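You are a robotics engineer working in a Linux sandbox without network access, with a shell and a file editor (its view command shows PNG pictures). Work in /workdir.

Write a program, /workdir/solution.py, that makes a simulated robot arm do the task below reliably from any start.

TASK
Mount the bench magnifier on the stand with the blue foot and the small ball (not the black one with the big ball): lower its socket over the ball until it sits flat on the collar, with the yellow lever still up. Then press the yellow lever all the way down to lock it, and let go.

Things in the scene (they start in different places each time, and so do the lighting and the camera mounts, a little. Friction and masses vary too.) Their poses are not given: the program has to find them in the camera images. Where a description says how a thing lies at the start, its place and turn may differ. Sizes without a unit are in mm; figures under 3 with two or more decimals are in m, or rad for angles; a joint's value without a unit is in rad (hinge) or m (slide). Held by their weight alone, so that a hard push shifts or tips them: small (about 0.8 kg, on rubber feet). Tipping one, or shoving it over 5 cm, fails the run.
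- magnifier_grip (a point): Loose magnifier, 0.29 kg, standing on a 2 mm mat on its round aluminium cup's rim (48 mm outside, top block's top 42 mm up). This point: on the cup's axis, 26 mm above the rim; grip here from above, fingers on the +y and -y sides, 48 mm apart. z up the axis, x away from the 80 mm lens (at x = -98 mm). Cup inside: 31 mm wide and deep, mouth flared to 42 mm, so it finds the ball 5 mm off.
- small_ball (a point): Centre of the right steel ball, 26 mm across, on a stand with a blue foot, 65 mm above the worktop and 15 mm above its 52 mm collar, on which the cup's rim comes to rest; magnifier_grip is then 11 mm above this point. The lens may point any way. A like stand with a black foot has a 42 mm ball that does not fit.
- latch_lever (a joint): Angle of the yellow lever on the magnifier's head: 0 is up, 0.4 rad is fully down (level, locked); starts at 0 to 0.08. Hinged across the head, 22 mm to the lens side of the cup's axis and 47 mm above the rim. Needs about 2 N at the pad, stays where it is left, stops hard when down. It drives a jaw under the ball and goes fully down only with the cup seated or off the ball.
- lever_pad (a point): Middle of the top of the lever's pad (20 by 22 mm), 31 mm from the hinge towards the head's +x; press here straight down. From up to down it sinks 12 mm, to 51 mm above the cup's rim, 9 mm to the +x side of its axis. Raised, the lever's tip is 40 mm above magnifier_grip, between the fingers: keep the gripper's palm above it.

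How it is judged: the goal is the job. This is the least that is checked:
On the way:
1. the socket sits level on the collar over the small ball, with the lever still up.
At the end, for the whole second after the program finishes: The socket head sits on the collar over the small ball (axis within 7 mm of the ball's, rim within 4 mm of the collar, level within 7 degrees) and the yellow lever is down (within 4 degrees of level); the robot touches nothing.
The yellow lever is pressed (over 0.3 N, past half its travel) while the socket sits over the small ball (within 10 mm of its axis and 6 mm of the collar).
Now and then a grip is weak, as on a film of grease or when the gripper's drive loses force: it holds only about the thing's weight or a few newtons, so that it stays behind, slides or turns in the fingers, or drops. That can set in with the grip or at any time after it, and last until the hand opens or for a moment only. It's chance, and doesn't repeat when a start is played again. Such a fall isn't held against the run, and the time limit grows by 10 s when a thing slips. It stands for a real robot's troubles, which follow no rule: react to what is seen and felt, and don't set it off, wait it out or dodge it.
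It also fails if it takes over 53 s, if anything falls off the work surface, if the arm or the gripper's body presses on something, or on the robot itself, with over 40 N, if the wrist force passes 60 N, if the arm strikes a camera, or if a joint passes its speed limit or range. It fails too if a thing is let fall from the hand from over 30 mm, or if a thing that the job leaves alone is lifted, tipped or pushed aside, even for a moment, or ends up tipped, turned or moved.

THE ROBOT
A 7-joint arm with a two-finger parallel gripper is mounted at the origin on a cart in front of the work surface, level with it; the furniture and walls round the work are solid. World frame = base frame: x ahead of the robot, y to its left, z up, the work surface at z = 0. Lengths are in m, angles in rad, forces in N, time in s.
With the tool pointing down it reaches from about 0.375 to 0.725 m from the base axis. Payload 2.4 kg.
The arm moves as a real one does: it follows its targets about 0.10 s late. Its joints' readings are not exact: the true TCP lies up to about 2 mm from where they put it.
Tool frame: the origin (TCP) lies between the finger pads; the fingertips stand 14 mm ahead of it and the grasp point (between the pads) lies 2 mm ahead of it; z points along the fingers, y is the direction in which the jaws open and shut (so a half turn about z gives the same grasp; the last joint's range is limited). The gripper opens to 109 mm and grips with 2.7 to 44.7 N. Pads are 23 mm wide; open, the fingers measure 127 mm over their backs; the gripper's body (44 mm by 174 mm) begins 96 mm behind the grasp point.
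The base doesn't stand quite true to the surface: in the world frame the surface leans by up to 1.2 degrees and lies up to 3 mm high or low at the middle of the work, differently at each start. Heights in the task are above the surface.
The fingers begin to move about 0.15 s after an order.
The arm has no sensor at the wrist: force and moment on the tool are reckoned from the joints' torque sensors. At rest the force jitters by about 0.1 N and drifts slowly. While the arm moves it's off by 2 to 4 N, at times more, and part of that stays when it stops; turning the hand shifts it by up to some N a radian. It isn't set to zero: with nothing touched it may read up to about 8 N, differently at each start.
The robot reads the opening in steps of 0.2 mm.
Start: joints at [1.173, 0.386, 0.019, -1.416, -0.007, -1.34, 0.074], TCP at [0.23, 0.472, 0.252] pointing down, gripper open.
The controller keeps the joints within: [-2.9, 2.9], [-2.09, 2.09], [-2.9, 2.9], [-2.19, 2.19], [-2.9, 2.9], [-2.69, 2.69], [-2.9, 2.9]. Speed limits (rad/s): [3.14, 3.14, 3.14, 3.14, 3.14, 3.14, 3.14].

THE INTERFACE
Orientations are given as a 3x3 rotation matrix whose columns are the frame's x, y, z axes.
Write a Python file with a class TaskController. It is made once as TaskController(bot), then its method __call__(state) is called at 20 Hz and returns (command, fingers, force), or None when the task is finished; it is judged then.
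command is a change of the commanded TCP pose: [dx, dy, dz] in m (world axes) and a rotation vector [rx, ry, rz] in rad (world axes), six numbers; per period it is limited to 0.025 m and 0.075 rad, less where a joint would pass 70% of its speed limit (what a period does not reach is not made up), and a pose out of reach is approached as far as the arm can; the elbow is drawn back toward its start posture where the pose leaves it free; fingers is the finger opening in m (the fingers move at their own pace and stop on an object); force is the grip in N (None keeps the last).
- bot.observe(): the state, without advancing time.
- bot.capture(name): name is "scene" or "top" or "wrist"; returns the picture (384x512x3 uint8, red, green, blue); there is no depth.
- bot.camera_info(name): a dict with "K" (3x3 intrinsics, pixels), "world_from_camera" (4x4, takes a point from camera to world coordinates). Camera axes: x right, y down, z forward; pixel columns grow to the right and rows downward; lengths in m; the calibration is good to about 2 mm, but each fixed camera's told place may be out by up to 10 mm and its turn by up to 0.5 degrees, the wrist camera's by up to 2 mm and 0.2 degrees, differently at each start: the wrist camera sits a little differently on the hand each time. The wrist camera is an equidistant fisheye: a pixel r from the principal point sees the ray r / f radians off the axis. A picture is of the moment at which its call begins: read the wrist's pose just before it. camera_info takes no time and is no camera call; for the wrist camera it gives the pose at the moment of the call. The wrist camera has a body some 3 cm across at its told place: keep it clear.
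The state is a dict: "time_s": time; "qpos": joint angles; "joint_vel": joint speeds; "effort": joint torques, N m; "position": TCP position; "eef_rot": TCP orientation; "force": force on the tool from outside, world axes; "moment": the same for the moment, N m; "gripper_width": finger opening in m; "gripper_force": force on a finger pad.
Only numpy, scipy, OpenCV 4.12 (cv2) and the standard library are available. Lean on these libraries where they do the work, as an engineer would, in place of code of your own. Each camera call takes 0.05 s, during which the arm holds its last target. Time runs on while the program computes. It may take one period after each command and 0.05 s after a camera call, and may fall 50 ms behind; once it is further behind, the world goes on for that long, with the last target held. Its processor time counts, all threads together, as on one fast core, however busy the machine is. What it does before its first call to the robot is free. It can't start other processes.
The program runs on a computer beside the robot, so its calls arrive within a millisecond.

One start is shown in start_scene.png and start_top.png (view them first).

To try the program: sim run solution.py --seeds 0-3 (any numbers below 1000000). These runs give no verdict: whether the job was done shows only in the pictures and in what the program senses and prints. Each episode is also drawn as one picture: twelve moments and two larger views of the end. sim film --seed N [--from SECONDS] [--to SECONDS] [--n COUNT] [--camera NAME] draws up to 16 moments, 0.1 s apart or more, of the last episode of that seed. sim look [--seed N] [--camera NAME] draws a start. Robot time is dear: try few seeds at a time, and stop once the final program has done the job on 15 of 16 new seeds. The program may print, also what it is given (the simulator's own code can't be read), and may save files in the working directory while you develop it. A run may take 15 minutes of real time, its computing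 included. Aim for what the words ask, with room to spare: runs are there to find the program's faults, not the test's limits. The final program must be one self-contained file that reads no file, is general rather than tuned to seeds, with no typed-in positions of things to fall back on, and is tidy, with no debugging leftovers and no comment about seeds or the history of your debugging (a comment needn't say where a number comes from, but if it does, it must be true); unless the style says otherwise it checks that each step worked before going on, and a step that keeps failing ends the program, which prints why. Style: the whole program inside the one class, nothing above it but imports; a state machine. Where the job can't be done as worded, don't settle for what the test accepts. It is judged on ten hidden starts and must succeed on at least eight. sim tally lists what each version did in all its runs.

View /workdir/start_scene.png

View /workdir/start_top.png

```bash
cd /workdir; ls -la; sim --help; nproc; python3 -c "import cv2,scipy,numpy;print(cv2.__version__,scipy.__version__,numpy.__version__)"
```

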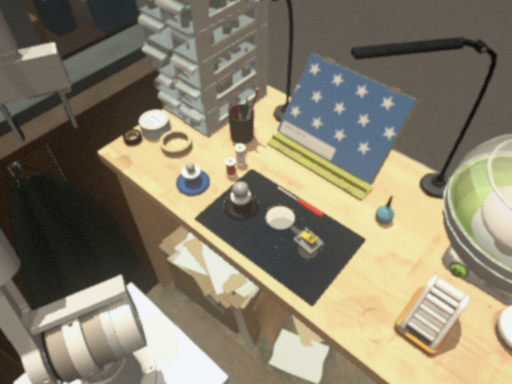

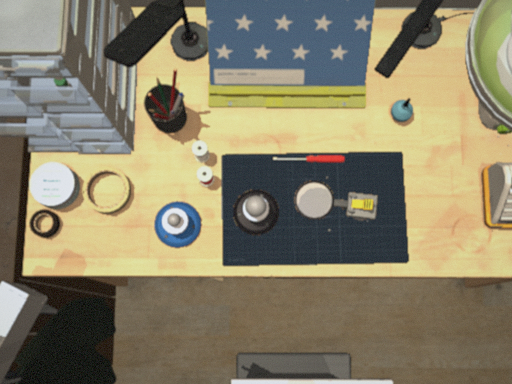

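```text
total 652
drwxr-xr-x  3 agent agent   4096 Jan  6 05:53 .
drwxr-xr-x 23 root  root    4096 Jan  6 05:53 ..
drwxr-xr-x  2 agent agent   4096 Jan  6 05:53 pics
-rw-r--r--  1 agent agent 319720 Jan  1  1970 start_scene.png
-rw-r--r--  1 agent agent 330972 Jan  1  1970 start_top.png
usage: sim [-h] {run,look,film,tally} ...

positional arguments:
  {run,look,film,tally}

options:
  -h, --help            show this help message and exit
4
4.12.0 1.16.1 2.3.5
```

```bash
cd /workdir; sim run --help; sim look --help; sim film --help; sim tally; for s in 1 2 3; do sim look --seed $s; done; ls pics
```

```text
usage: sim run [-h] [--seeds SEEDS] [--film] program

positional arguments:
  program

options:
  -h, --help     show this help message and exit
  --seeds SEEDS
  --film
usage: sim look [-h] [--seed SEED] [--camera CAMERA]

options:
  -h, --help       show this help message and exit
  --seed SEED
  --camera CAMERA
usage: sim film [-h] [--seed SEED] [--from START] [--to STOP] [--n N]
                [--camera CAMERA]

options:
  -h, --help       show this help message and exit
  --seed SEED
  --from START
  --to STOP
  --n N
  --camera CAMERA
no runs yet
picture: /workdir/pics/look_1.png
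picture: /workdir/pics/look_2.png
picture: /workdir/pics/look_3.png
look_1.png
look_2.png
look_3.png
```

View /workdir/pics/look_1.png

View /workdir/pics/look_2.png

View /workdir/pics/look_3.png

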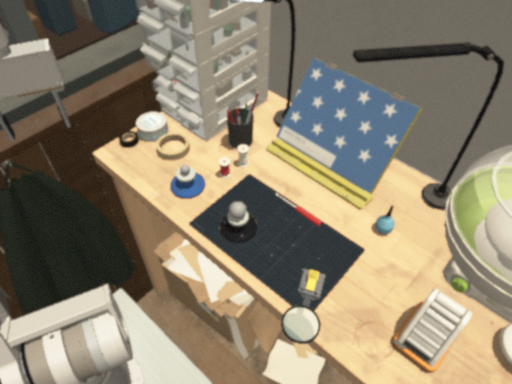

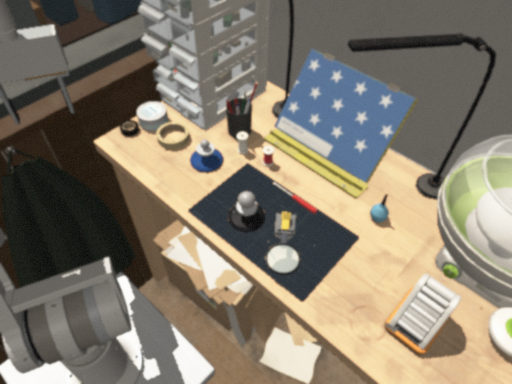

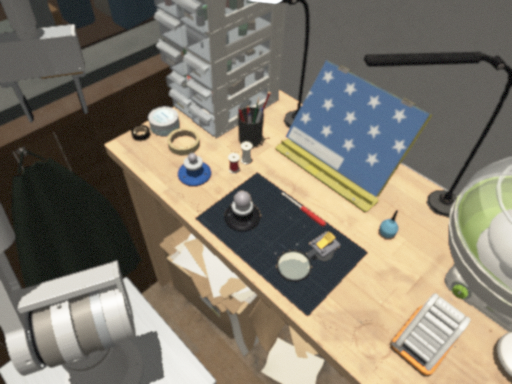

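```bash
cd /workdir; mkdir -p d; for s in 4 5 6 7 8 9 10 11 12 13 14 15; do sim look --seed $s --camera top; done; ls pics
cat > probe.py <<'E'
import numpy as np, cv2, pickle, time
class TaskController:
    def __init__(s,bot):
        s.bot=bot
        st=bot.observe(); print(st)
        d={}
        for c in ('scene','top','wrist'):
            i=bot.camera_info(c); print(c,i); d[c]=(i,bot.capture(c))
            cv2.imwrite(f'/workdir/d/p_{c}.png',d[c][1][...,::-1])
        pickle.dump((st,d),open('/workdir/d/p.pkl','wb'))
    def __call__(s,st): return None
E
sim run probe.py --seeds 0
```

```text
picture: /workdir/pics/look_4.png
picture: /workdir/pics/look_5.png
picture: /workdir/pics/look_6.png
picture: /workdir/pics/look_7.png
picture: /workdir/pics/look_8.png
picture: /workdir/pics/look_9.png
picture: /workdir/pics/look_10.png
picture: /workdir/pics/look_11.png
picture: /workdir/pics/look_12.png
picture: /workdir/pics/look_13.png
picture: /workdir/pics/look_14.png
picture: /workdir/pics/look_15.png
look_1.png
look_10.png
look_11.png
look_12.png
look_13.png
look_14.png
look_15.png
look_2.png
look_3.png
look_4.png
look_5.png
look_6.png
look_7.png
look_8.png
look_9.png
seed 0: ran (1.45 s)
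  peaks (forces smoothed over 0.04 s; joint_speed as a share of its limit): {'wrist_N': 0.11, 'joint_speed': 0.0}
  printed:
    {'time_s': 0.0, 'qpos': array([ 1.17529774,  0.38572408,  0.0220112 , -1.41636924, -0.00471889,
           -1.337831  ,  0.07396508]), 'joint_vel': array([-1.11604308e-03, -3.78957445e-04, -1.06032942e-03,  5.66007219e-04,
           -2.65834042e-03,  1.65493234e-04,  5.33587235e-06]), 'effort': array([  0.39755914, -25.28226706,  -0.75284898,  10.40616167,
            -0.08372679,  -0.44777596,  -0.06305045]), 'position': array([0.22684268, 0.47420471, 0.25224872]), 'eef_rot': array([[ 0.43315784,  0.90131377, -0.00278968],
           [ 0.90131687, -0.43315009,  0.00298485],
           [ 0.00148194, -0.0038073 , -0.99999165]]), 'force': array([ 1.33871138,  1.02528198, -1.61861692]), 'moment': array([ 0.11850624, -0.28900991, -0.08565783]), 'gripper_force': 0.0, 'gripper_width': 0.1089}
    scene {'K': array([[418.34176352,   0.        , 250.63311447],
           [  0.        , 418.34176352, 189.41776128],
           [  0.        ,   0.        ,   1.        ]]), 'world_from_camera': array([[ 0.67401362, -0.57609203,  0.46241065,  0.0075868 ],
           [-0.73791009, -0.49577184,  0.45792901, -0.39951556],
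           [-0.03455908, -0.64986788, -0.7592611 ,  0.85933347],
           [ 0.        ,  0.        ,  0.        ,  1.        ]])}
    top {'K': array([[672.3688448 ,   0.        , 264.77556566],
           [  0.        , 672.3688448 , 194.0139957 ],
           [  0.        ,   0.        ,   1.        ]]), 'world_from_camera': array([[-2.62051081e-04, -9.82802203e-01,  1.84661206e-01,
             2.66092850e-01],
           [-9.99959153e-01,  1.92586970e-03,  8.83081318e-03,
             8.51694014e-02],
           [-9.03457607e-03, -1.84651349e-01, -9.82762563e-01,
             1.37944100e+00],
           [ 0.00000000e+00,  0.00000000e+00,  0.00000000e+00,
             1.00000000e+00]])}
    wrist {'K': array([[321.10880554,   0.        , 251.79831839],
           [  0.        , 321.10880554, 194.54503628],
           [  0.        ,   0.        ,   1.        ]]), 'world_from_camera': array([[ 0.90075255, -0.42001754, -0.11058978,  0.25838583],
           [-0.43431955, -0.87301502, -0.22183621,  0.54036601],
           [-0.00337143,  0.24785084, -0.96879234,  0.41389566],
           [ 0.        ,  0.        ,  0.        ,  1.        ]])}
1 run
```

```bash
cd /workdir; python3 -c "
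import cv2,numpy as np
ims=[cv2.imread(f'pics/look_{s}.png') for s in range(4,16)]
print(ims[0].shape)
cv2.imwrite('d/m.png',np.vstack([np.hstack([i[60:330] for i in ims[k:k+3]]) for k in range(0,12,3)]))
"; ls d
```

View /workdir/d/m.png

View /workdir/d/p_wrist.png

```text
(384, 512, 3)
m.png
p.pkl
p_scene.png
p_top.png
p_wrist.png
```

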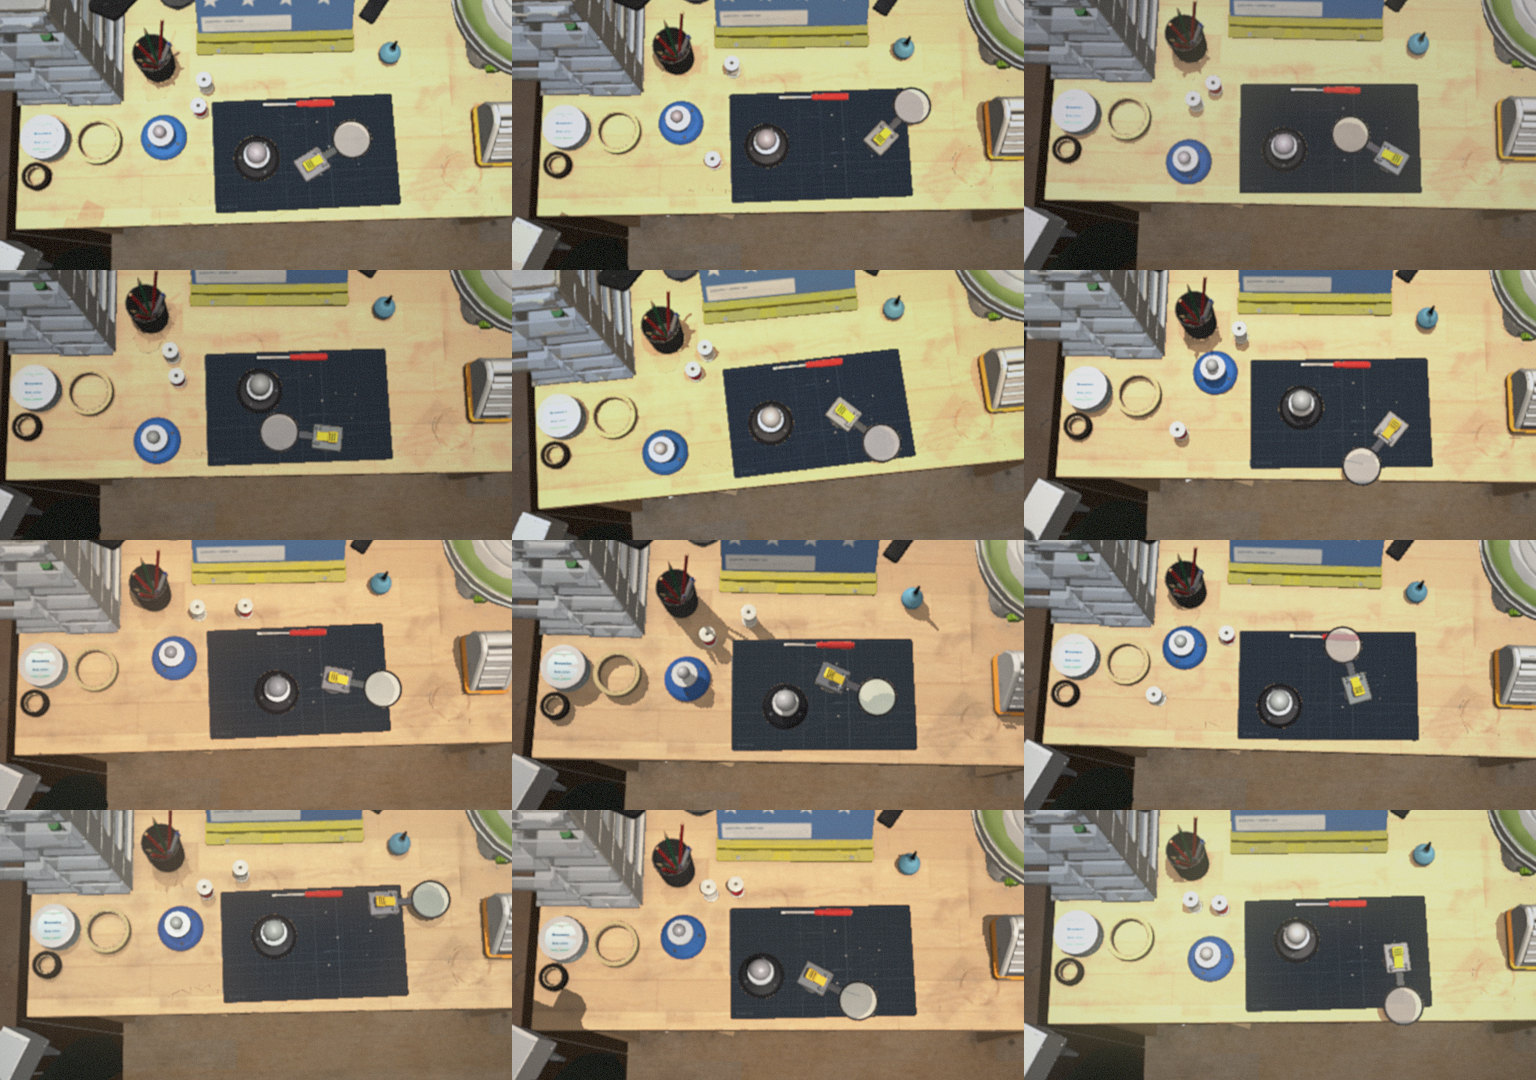

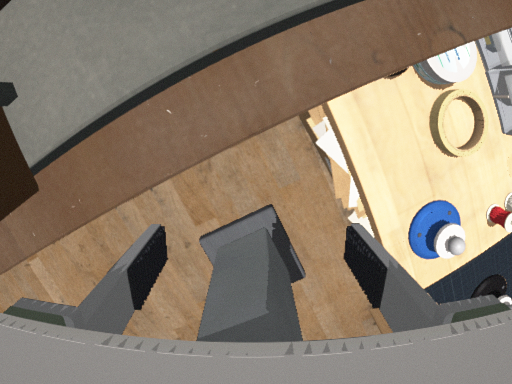

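```bash
cd /workdir; cat > g.py <<'E'
import numpy as np,pickle,cv2
st,d=pickle.load(open('d/p.pkl','rb'))
def ray(c,uv):
    i=d[c][0];T=i['world_from_camera'];r=T[:3,:3]@np.linalg.solve(i['K'],[*uv,1]);return T[:3,3],r/np.linalg.norm(r)
def tri(a,b):
    A=0;B=0
    for o,r in(ray('top',a),ray('scene',b)):
        P=np.eye(3)-np.outer(r,r);A=A+P;B=B+P@o
    return np.linalg.solve(A,B).round(3)
def pl(c,uv,z):
    o,r=ray(c,uv);return (o+r*(z-o[2])/r[2]).round(3)
print('lamp',tri((383,70),(355,52)),tri((432,5),(465,43)))
print('ball',tri((175,220),(191,170)),'big',tri((256,207),(240,190)),'lever',tri((362,204),(309,238)),'lens',tri((314,199),(280,217)))
print('spool',tri((205,174),(231,162)),tri((199,148),(240,148)),'cup',tri((164,103),(241,108)),'pen',tri((176,71),(257,88)))
print('cab',pl('top',(133,152),0),pl('top',(28,152),0),'mat',[pl('top',p,0) for p in[(222,154),(403,152),(408,263),(223,264)]],'edge',pl('top',(200,276),0))
for z in(.3,.35,.4,.45):print(z,pl('top',(115,62),z),pl('top',(88,50),z))
T=d['wrist'][0]['world_from_camera'];R=st['eef_rot'];print(R.T@(T[:3,3]-st['position']),R.T@T[:3,:3])
E
python3 g.py; python3 -c "
import cv2,numpy as np
a=cv2.imread('d/p_top.png')[130:280,140:420];b=cv2.imread('d/p_scene.png')[130:280,130:410]
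cv2.imwrite('d/m.png',cv2.resize(np.vstack([a,b]),None,fx=4,fy=4,interpolation=cv2.INTER_CUBIC))"
```

View /workdir/d/m.png

```text
lamp [ 0.622 -0.076  0.447] [ 0.752 -0.186  0.435]
ball [0.467 0.282 0.016] big [0.491 0.116 0.036] lever [ 0.5   -0.102  0.016] lens [ 0.512 -0.003  0.003]
spool [0.565 0.223 0.011] [0.618 0.236 0.019] cup [0.695 0.301 0.084] pen [0.737 0.27  0.146]
cab [0.616 0.376 0.   ] [0.617 0.599 0.   ] mat [array([0.611, 0.188, 0.   ]), array([ 0.615, -0.194,  0.   ]), array([ 0.381, -0.195,  0.   ]), array([0.38 , 0.183, 0.   ])] edge [0.355 0.23  0.   ]
0.3 [0.698 0.349 0.3  ] [0.72  0.396 0.3  ]
0.35 [0.678 0.337 0.35 ] [0.699 0.382 0.35 ]
0.4 [0.658 0.325 0.4  ] [0.678 0.368 0.4  ]
0.45 [0.638 0.313 0.45 ] [0.657 0.353 0.45 ]
[ 0.07353501 -0.00084293 -0.1615361 ] [[-1.29650177e-03 -9.68429753e-01 -2.49283239e-01]
 [ 9.99999064e-01 -1.36470374e-03  1.00765475e-04]
 [-4.37782052e-04 -2.49282875e-01  9.68430615e-01]]
```

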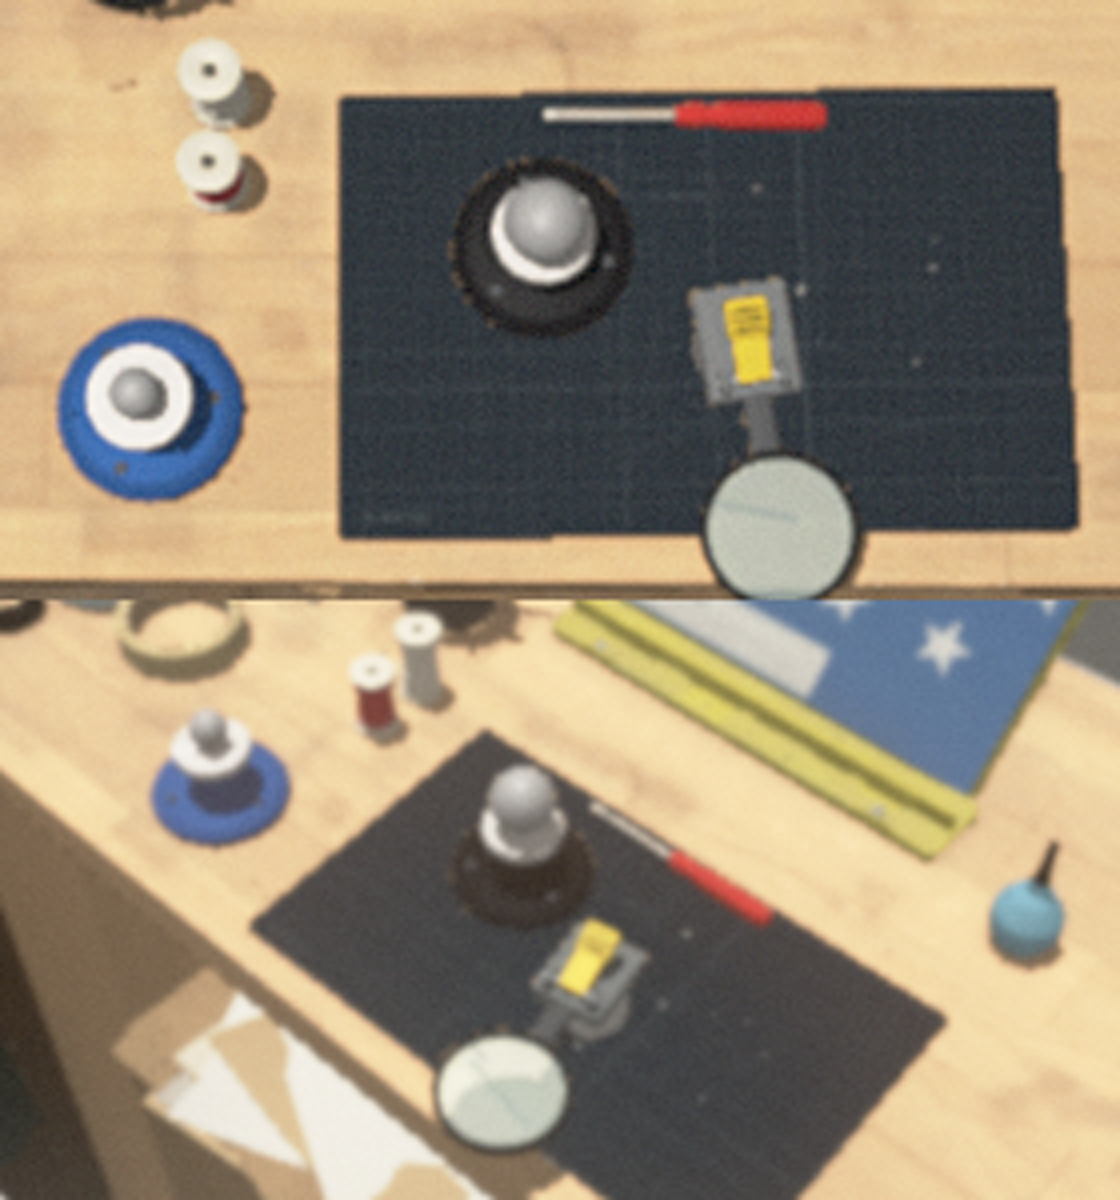

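```bash
cd /workdir; python3 -c "
import cv2,numpy as np
a=cv2.imread('d/p_top.png');b=cv2.imread('d/p_scene.png')
cv2.imwrite('d/m.png',cv2.resize(np.vstack([a,b]),None,fx=2,fy=2,interpolation=cv2.INTER_CUBIC))"
```

View /workdir/d/m.png

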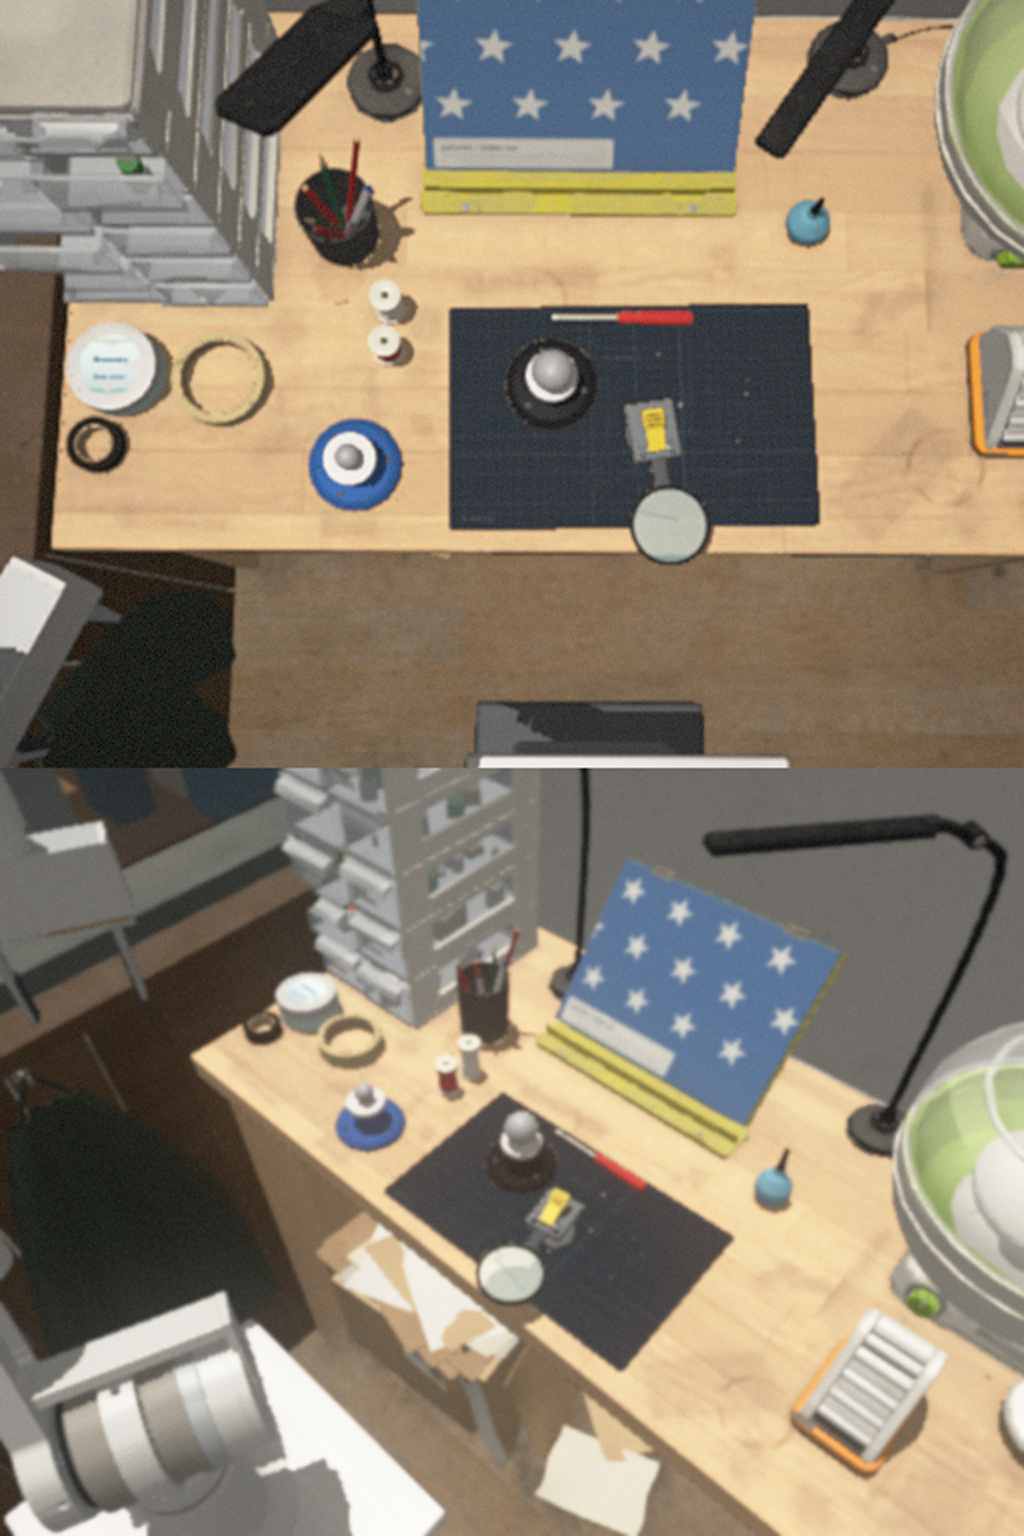

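```bash
cd /workdir; sed -i '/^print/d;/^for z/d' g.py; cat >> g.py <<'E'
def t(a,b):return tri((a[0]/2,a[1]/2),(b[0]/2,(b[1]-768)/2))
print('lamp',t((770,148),(710,843)),'ball',t((349,456),(364,1092)),'big',t((554,369),(520,1127)),'lever',t((654,425),(556,1205)),'lens',t((670,524),(511,1273)))
print('spool',t((385,341),(446,1063)),t((385,295),(469,1043)),'cup',t((335,205),(483,970)),'pen',t((356,143),(517,932)))
print('cabtop',[pl('top',(65,52),z) for z in (.4,.45,.5)])
E
python3 g.py
```

```text
[ 0.07353501 -0.00084293 -0.1615361 ] [[-1.29650177e-03 -9.68429753e-01 -2.49283239e-01]
 [ 9.99999064e-01 -1.36470374e-03  1.00765475e-04]
 [-4.37782052e-04 -2.49282875e-01  9.68430615e-01]]
lamp [ 0.606 -0.076  0.48 ] ball [0.441 0.276 0.073] big [0.527 0.075 0.077] lever [ 0.476 -0.026  0.053] lens [ 0.378 -0.041  0.036]
spool [0.561 0.244 0.058] [0.608 0.244 0.062] cup [0.684 0.287 0.122] pen [0.728 0.26  0.174]
cabtop [array([0.674, 0.403, 0.4  ]), array([0.654, 0.387, 0.45 ]), array([0.633, 0.371, 0.5  ])]
```

```bash
cd /workdir; cat > probe.py <<'E'
import numpy as np, cv2, pickle, time
from scipy.spatial.transform import Rotation as Ro
def down(y): return np.array([[np.cos(y),np.sin(y),0],[np.sin(y),-np.cos(y),0],[0,0,-1.]])
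class TaskController:
    def __init__(s,bot):
        s.bot=bot; s.st=bot.observe(); s.p=s.st['position'].copy(); s.R=s.st['eef_rot'].copy(); s.g=s.run(); s.log=[]; s.shots=[]; s.w=.109; s.f=40
    def shot(s,c='wrist'):
        st=s.bot.observe(); i=s.bot.camera_info(c); im=s.bot.capture(c); s.shots.append((c,st,i,im))
    def move(s,p,R,T,wait=8):
        p0,R0=s.p.copy(),s.R.copy(); rv=Ro.from_matrix(R@R0.T).as_rotvec(); n=int(T*20); a0=0
        for k in range(1,n+1):
            u=k/n;a=u*u*(3-2*u); s.p=p0+a*(np.array(p)-p0); s.R=Ro.from_rotvec(rv*a).as_matrix()@R0
            yield np.r_[(np.array(p)-p0)*(a-a0),rv*(a-a0)]; a0=a
        for k in range(wait): yield np.zeros(6)
        print(round(s.st['time_s'],2),((s.st['position']-s.p)*1e3).round(2),Ro.from_matrix(s.st['eef_rot']@s.R.T).as_rotvec().round(4),s.st['qpos'].round(2),s.st['force'].round(2))
    def run(s):
        s.shot('top');s.shot('scene')
        b=np.array([.441,.276,0]);m=np.array([.476,-.026,0])
        yield from s.move(b+[-.03,0,.17],down(0),2); s.shot()
        yield from s.move(b+[0,0,.12],down(0),1); s.shot()
        yield from s.move(b+[-.07,0,.12],down(0),1); s.shot()
        yield from s.move(m+[-.07,0,.15],down(0),2); s.shot()
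        yield from s.move(m+[0,0,.11],down(.15),1); s.shot(); s.shot('scene')
        yield from s.move(m+[0,0,.11],down(1.7),1.7); s.shot()
        yield from s.move(m+[0,0,.11],down(-1.4),3.4); s.shot()
        yield from s.move(m+[0,0,.06],down(.15),2); s.shot()
        yield from s.move(m+[0,0,.03],down(.15),1); s.shot(); s.shot('scene')
        pickle.dump((s.shots,s.log),open('/workdir/d/p2.pkl','wb'))
    def __call__(s,st):
        s.st=st; s.log.append((st,s.p.copy()))
        c=next(s.g,None)
        return None if c is None else (c,s.w,s.f)
E
sim run probe.py --seeds 0;python3 -c "
import cv2,numpy as np,pickle
S,L=pickle.load(open('d/p2.pkl','rb'))
ims=[s[3][...,::-1] for s in S][1:]
cv2.imwrite('d/m.png',np.vstack([np.hstack(ims[k:k+3]) for k in range(0,12,3)]))"
```

View /workdir/d/m.png

```text
seed 0: ran (20.65 s)
  peaks (forces smoothed over 0.04 s; joint_speed as a share of its limit): {'wrist_N': 0.74, 'joint_speed': 0.4}
  printed:
    2.5 [ 1.28  0.04 -1.07] [-0.0048  0.0038  0.0003] [ 0.81  0.44 -0.21 -1.61  0.1  -1.11  0.57] [ 5.49 -2.95 -3.63]
    3.95 [ 2.69 -2.19 -0.99] [-0.0053  0.0032 -0.0045] [ 0.7   0.52 -0.12 -1.62  0.07 -1.01  0.57] [ 4.63 -3.22 -2.12]
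    5.4 [ 3.16 -1.13  0.17] [-0.0023 -0.0005 -0.0035] [ 0.79  0.41 -0.1  -1.8   0.05 -0.93  0.67] [ 5.48 -3.06 -2.56]
    7.85 [ 3.24 -0.48  0.08] [-0.0038  0.0016  0.0007] [ 0.18  0.29 -0.19 -1.9   0.06 -0.97 -0.04] [ 6.5  -2.61 -2.02]
    9.3 [ 3.3  -2.09  0.1 ] [-0.0041  0.0004 -0.004 ] [ 0.08  0.45 -0.09 -1.77  0.04 -0.92 -0.17] [ 3.76 -3.3  -1.26]
    11.5 [ 1.04 -2.55  0.14] [-0.0016  0.0001 -0.0047] [-0.12  0.4   0.18 -1.83 -0.09 -0.92 -1.59] [-3.21  1.02 -3.23]
    15.35 [ 3.19 -2.06  0.18] [ 0.0007  0.0037 -0.0054] [ 0.28  0.52 -0.38 -1.72  0.23 -0.95  1.21] [  2.04 -10.79  -1.92]
    17.8 [ 1.57 -2.51 -0.12] [-0.0041  0.0029 -0.0045] [-0.03  0.49  0.07 -1.86 -0.05 -0.79 -0.08] [ 4.1  -1.65 -2.48]
    19.25 [ 1.99 -2.14 -0.08] [-0.0041  0.0023 -0.0048] [ 0.    0.55  0.02 -1.88 -0.02 -0.71 -0.11] [ 6.45 -2.26 -1.87]
seed 0 drawn, picture: /workdir/pics/film_2_0.png
1 run
```

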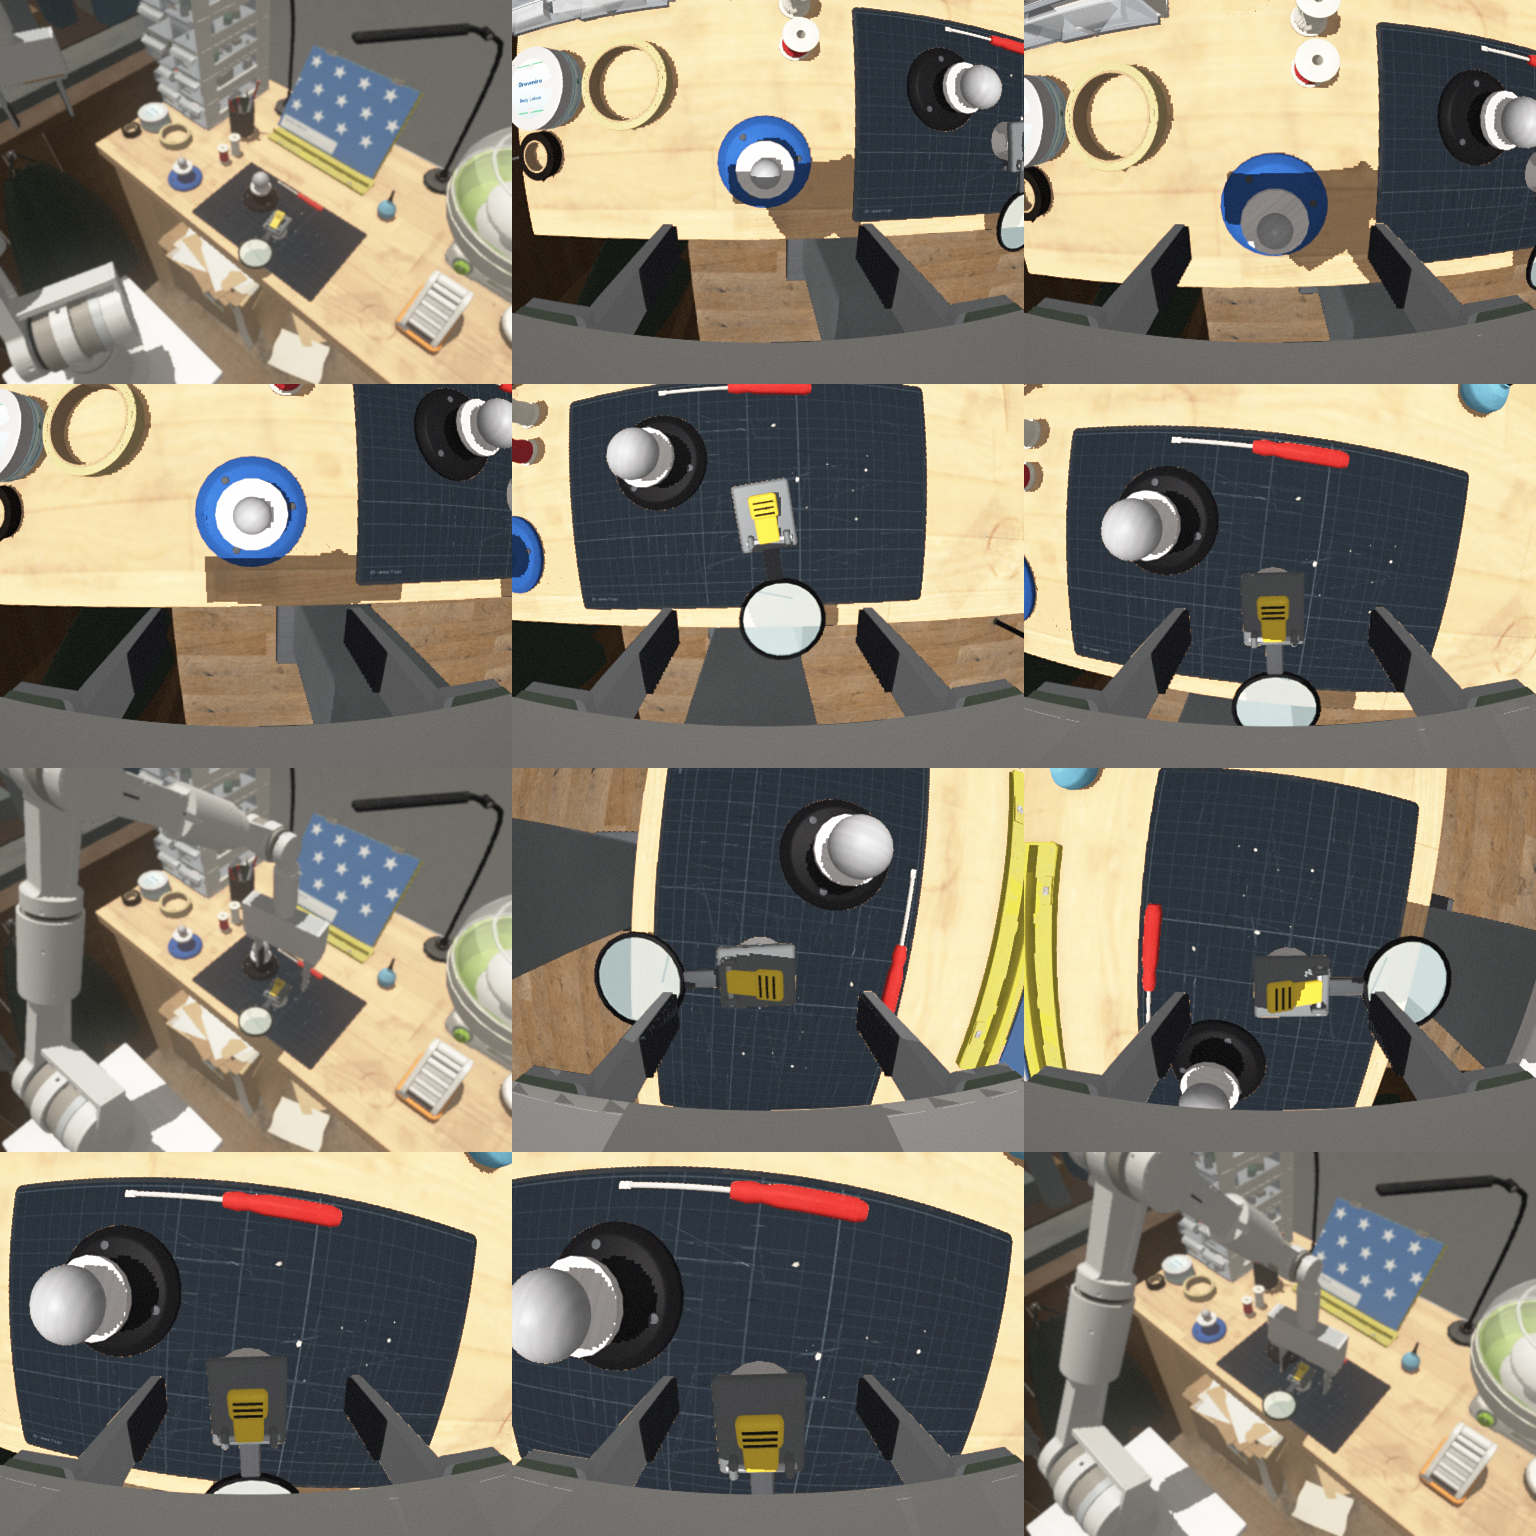

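```bash
cd /workdir; python3 -c "
import cv2,numpy as np,pickle
S,L=pickle.load(open('d/p2.pkl','rb'))
def c(i,x,y,r=64,f=4):return cv2.resize(S[i][3][y-r:y+r,x-r:x+r,::-1],(512,512),interpolation=cv2.INTER_CUBIC)
cv2.imwrite('d/m.png',np.vstack([np.hstack([c(5,255,140),c(6,250,230),c(8,240,210)]),np.hstack([c(9,270,215),c(11,250,270,80),c(4,252,127)])]))"
```

View /workdir/d/m.png

View /workdir/pics/film_2_0.png

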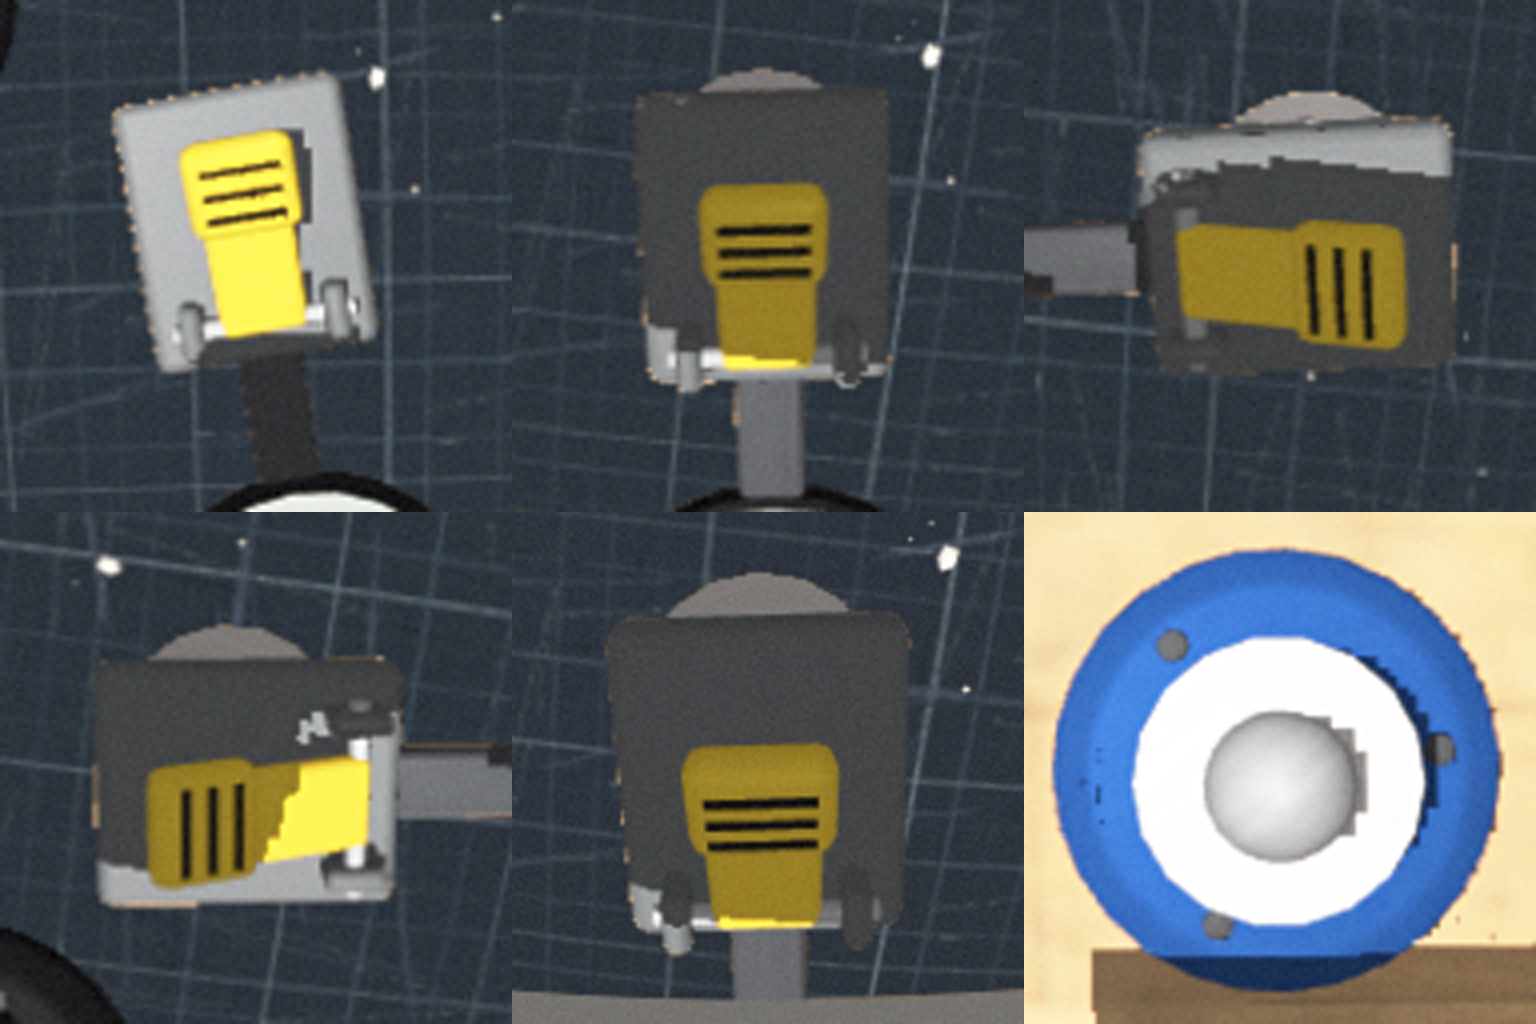

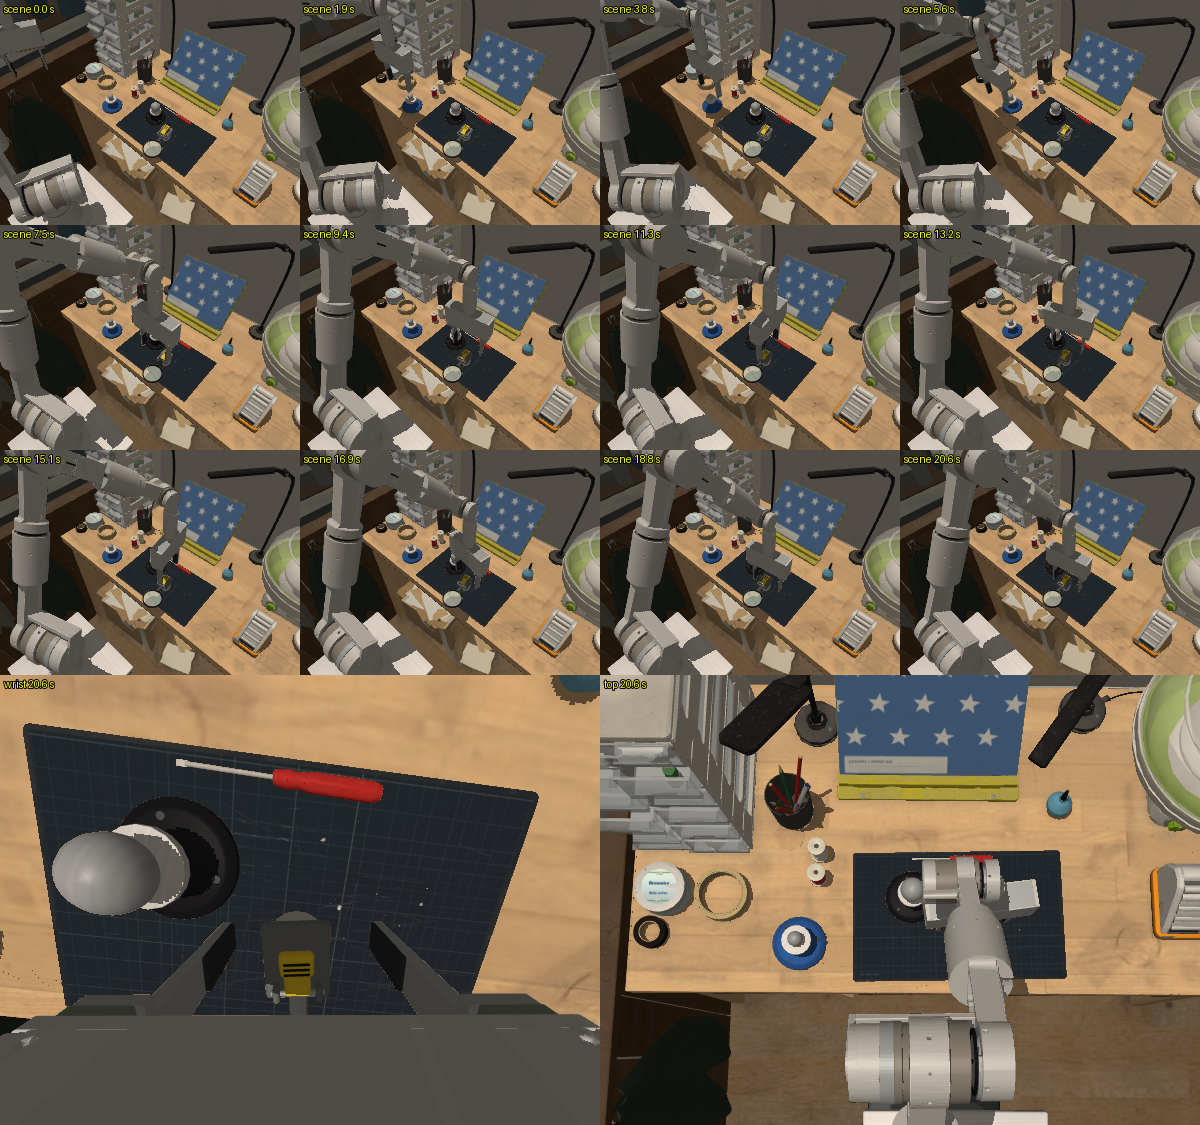

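```bash
cd /workdir; cat > fit0.py <<'E'
import numpy as np,pickle,cv2
from scipy.optimize import least_squares
from scipy.spatial.transform import Rotation as Ro
from scipy.ndimage import map_coordinates as mc
S,L=pickle.load(open('d/p2.pkl','rb'))
def rays(K,uv):
    d=(uv-K[:2,2])/K[0,0];r=np.linalg.norm(d,axis=1,keepdims=True);return d*np.tan(r)/r
def pix(K,n):
    r=np.linalg.norm(n,axis=1,keepdims=True);return n*np.arctan(r)/r*K[0,0]+K[:2,2]
def proj(T,P):
    c=(P-T[:3,3])@T[:3,:3];return c[:,:2]/c[:,2:]
def sd(hp,q):
    h=cv2.convexHull(hp.astype('f'),returnPoints=False)[:,0];a=hp[h];e=np.roll(a,-1,0)-a;n=np.c_[e[:,1],-e[:,0]]/np.linalg.norm(e,axis=1)[:,None]
    return (q@n.T-(a*n).sum(1)).max(1)
def box(x0,x1,w,z0,z1,c=0):
    xy=[(x0+c,w),(x0,w-c),(x1-c,w),(x1,w-c)] if c else [(x0,w),(x1,w)]
    return np.array([(x,s*y,z) for x,y in xy for s in(1,-1) for z in(z0,z1)])
A=np.linspace(0,2*np.pi,48,endpoint=False);C=np.c_[np.cos(A),np.sin(A),0*A]
V=[]
for i in(5,6,8,9,10,11):
    _,st,inf,im=S[i];K=inf['K'];T=inf['world_from_camera']
    u0=pix(K,proj(T,np.array([[.476,-.026,.055]])))[0].astype(int)-60
    f=cv2.resize(im[u0[1]:u0[1]+120,u0[0]:u0[0]+120].astype('f'),None,fx=3,fy=3,interpolation=cv2.INTER_LINEAR)
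    y=(np.minimum(f[...,0],f[...,1])-f[...,2])/(f.max(2)+10)
    print(np.percentile(y[y>.3],[10,50,90]))
    c=max(cv2.findContours((y>.38).astype('B'),0,1)[0],key=cv2.contourArea)[::4,0]
    q=rays(K,(c+.5)/3-.5+u0)
    g=im.astype('f').mean(2);E=[]
    rs=np.arange(.025,.052,.0003)
    for d in C:
        uv=pix(K,proj(T,np.array([.378,-.041,.038])+rs[:,None]*d));p=mc(g,uv.T[::-1],order=1,mode='nearest')
        k=np.argmax(p<110)
        if k>0 and p[k:k+12].min()<38 and p[0]>150 and i<10:E.append(uv[k-1]+(uv[k]-uv[k-1])*(p[k-1]-110)/(p[k-1]-p[k]))
    V.append((T,st,q,rays(K,np.array(E)) if E else np.zeros((0,2)),K,im));print(len(E))
def parts(x):
    X,Y,Z,yaw,th,lr,lz,lx,ws,s0,st_,pb,p0,p1,pw,ch=x[:16];R=Ro.from_euler('z',yaw).as_matrix();Rl=Ro.from_euler('y',th-.4).as_matrix();o=np.array([X,Y,Z])
    return [((b@Rl.T+[-22,0,47])@R.T+o)/1e3 for b in(box(p0,p1,pw,pb,4,ch),box(s0,25,ws,-st_,st_))],((C*lr+[lx,0,lz])@R.T+o)/1e3
def res(x):
    r=[];B,Ls=parts(x)
    for T,st,q,e,K,im in V:
        T=T.copy();T[:3,3]+=st['eef_rot']@x[16:19]/1e3
        r+=[np.minimum(*[sd(proj(T,b),q) for b in B])*321,sd(proj(T,Ls),e)*321]
    return np.concatenate(r+[x[16:19]/2,[(x[4]-.04)/.02,(x[7]+98)*3]])
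x0=np.array([474,-26,2,.15,.04,37,36,-98,9,0,2,-2,21,41,11,2,0,0,0.])
s=least_squares(res,x0,loss='soft_l1',f_scale=.5,x_scale='jac')
print(dict(zip('X Y Z yaw th lr lz lx ws s0 st pb p0 p1 pw ch cx cy cz'.split(),s.x.round(3).tolist())),np.median(abs(s.fun)),s.fun.std())
# stand
W=[]
for i in(2,3,4):
    _,st,inf,im=S[i];K=inf['K'];T=inf['world_from_camera']
    f=cv2.resize(im.astype('f'),None,fx=3,fy=3);b=(f[...,2]-f[...,0])/(f.max(2)+10)
    print(np.percentile(b[b>.4],[10,50,90]))
    cs,h=cv2.findContours((b>.38).astype('B'),cv2.RETR_LIST,1);cs=sorted(cs,key=cv2.contourArea)[::-1][:2]
    print([cv2.contourArea(c)/9 for c in cs])
    W.append((T,rays(K,(np.vstack(cs)[::5,0]+.5)/3-.5)))
def rs(x):
    r=[]
    for T,q in W:
        a=sd(proj(T,(np.vstack([C*x[3]+[0,0,x[4]],C*x[3]])+x[:3])/1e3),q);b=sd(proj(T,(np.vstack([C*x[5]+[0,0,50],C*x[5]+[0,0,50-x[6]]])+x[:3])/1e3),q)
        r.append(np.maximum(a,-b)*321)
    return np.concatenate(r)
s=least_squares(rs,[441,276,0,46,6,26,4],loss='cauchy',f_scale=.5);print(s.x.round(2),np.median(abs(s.fun)))
E
python3 fit0.py
```

```text
[0.46498268 0.59245282 0.60622638]
47
[0.42916092 0.54618746 0.5625    ]
31
[0.43872817 0.54856756 0.56316912]
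40
[0.43478259 0.55460382 0.60076046]
33
[0.44787377 0.54650372 0.56097561]
0
[0.4587689  0.54813355 0.56262833]
0
{'X': 470.951, 'Y': -25.066, 'Z': 2.381, 'yaw': 0.168, 'th': 0.123, 'lr': 35.923, 'lz': 36.709, 'lx': -98.0, 'ws': 8.78, 's0': -1.698, 'st': 0.784, 'pb': 0.547, 'p0': 20.878, 'p1': 39.885, 'pw': 10.747, 'ch': 2.113, 'cx': 1.348, 'cy': -1.299, 'cz': 0.224} 0.20305424739011757 0.5630240546553913
[0.60069442 0.66380972 0.68118465]
[6566.222222222223, 2804.222222222222]
[0.59856629 0.63608366 0.67826086]
[4767.777777777777, 47.388888888888886]
[0.6230221  0.67005074 0.68256581]
[9448.722222222223, 4322.055555555556]
[436.06 275.8    2.81  46.87   6.5   26.29   5.33] 0.27048191005591865
```

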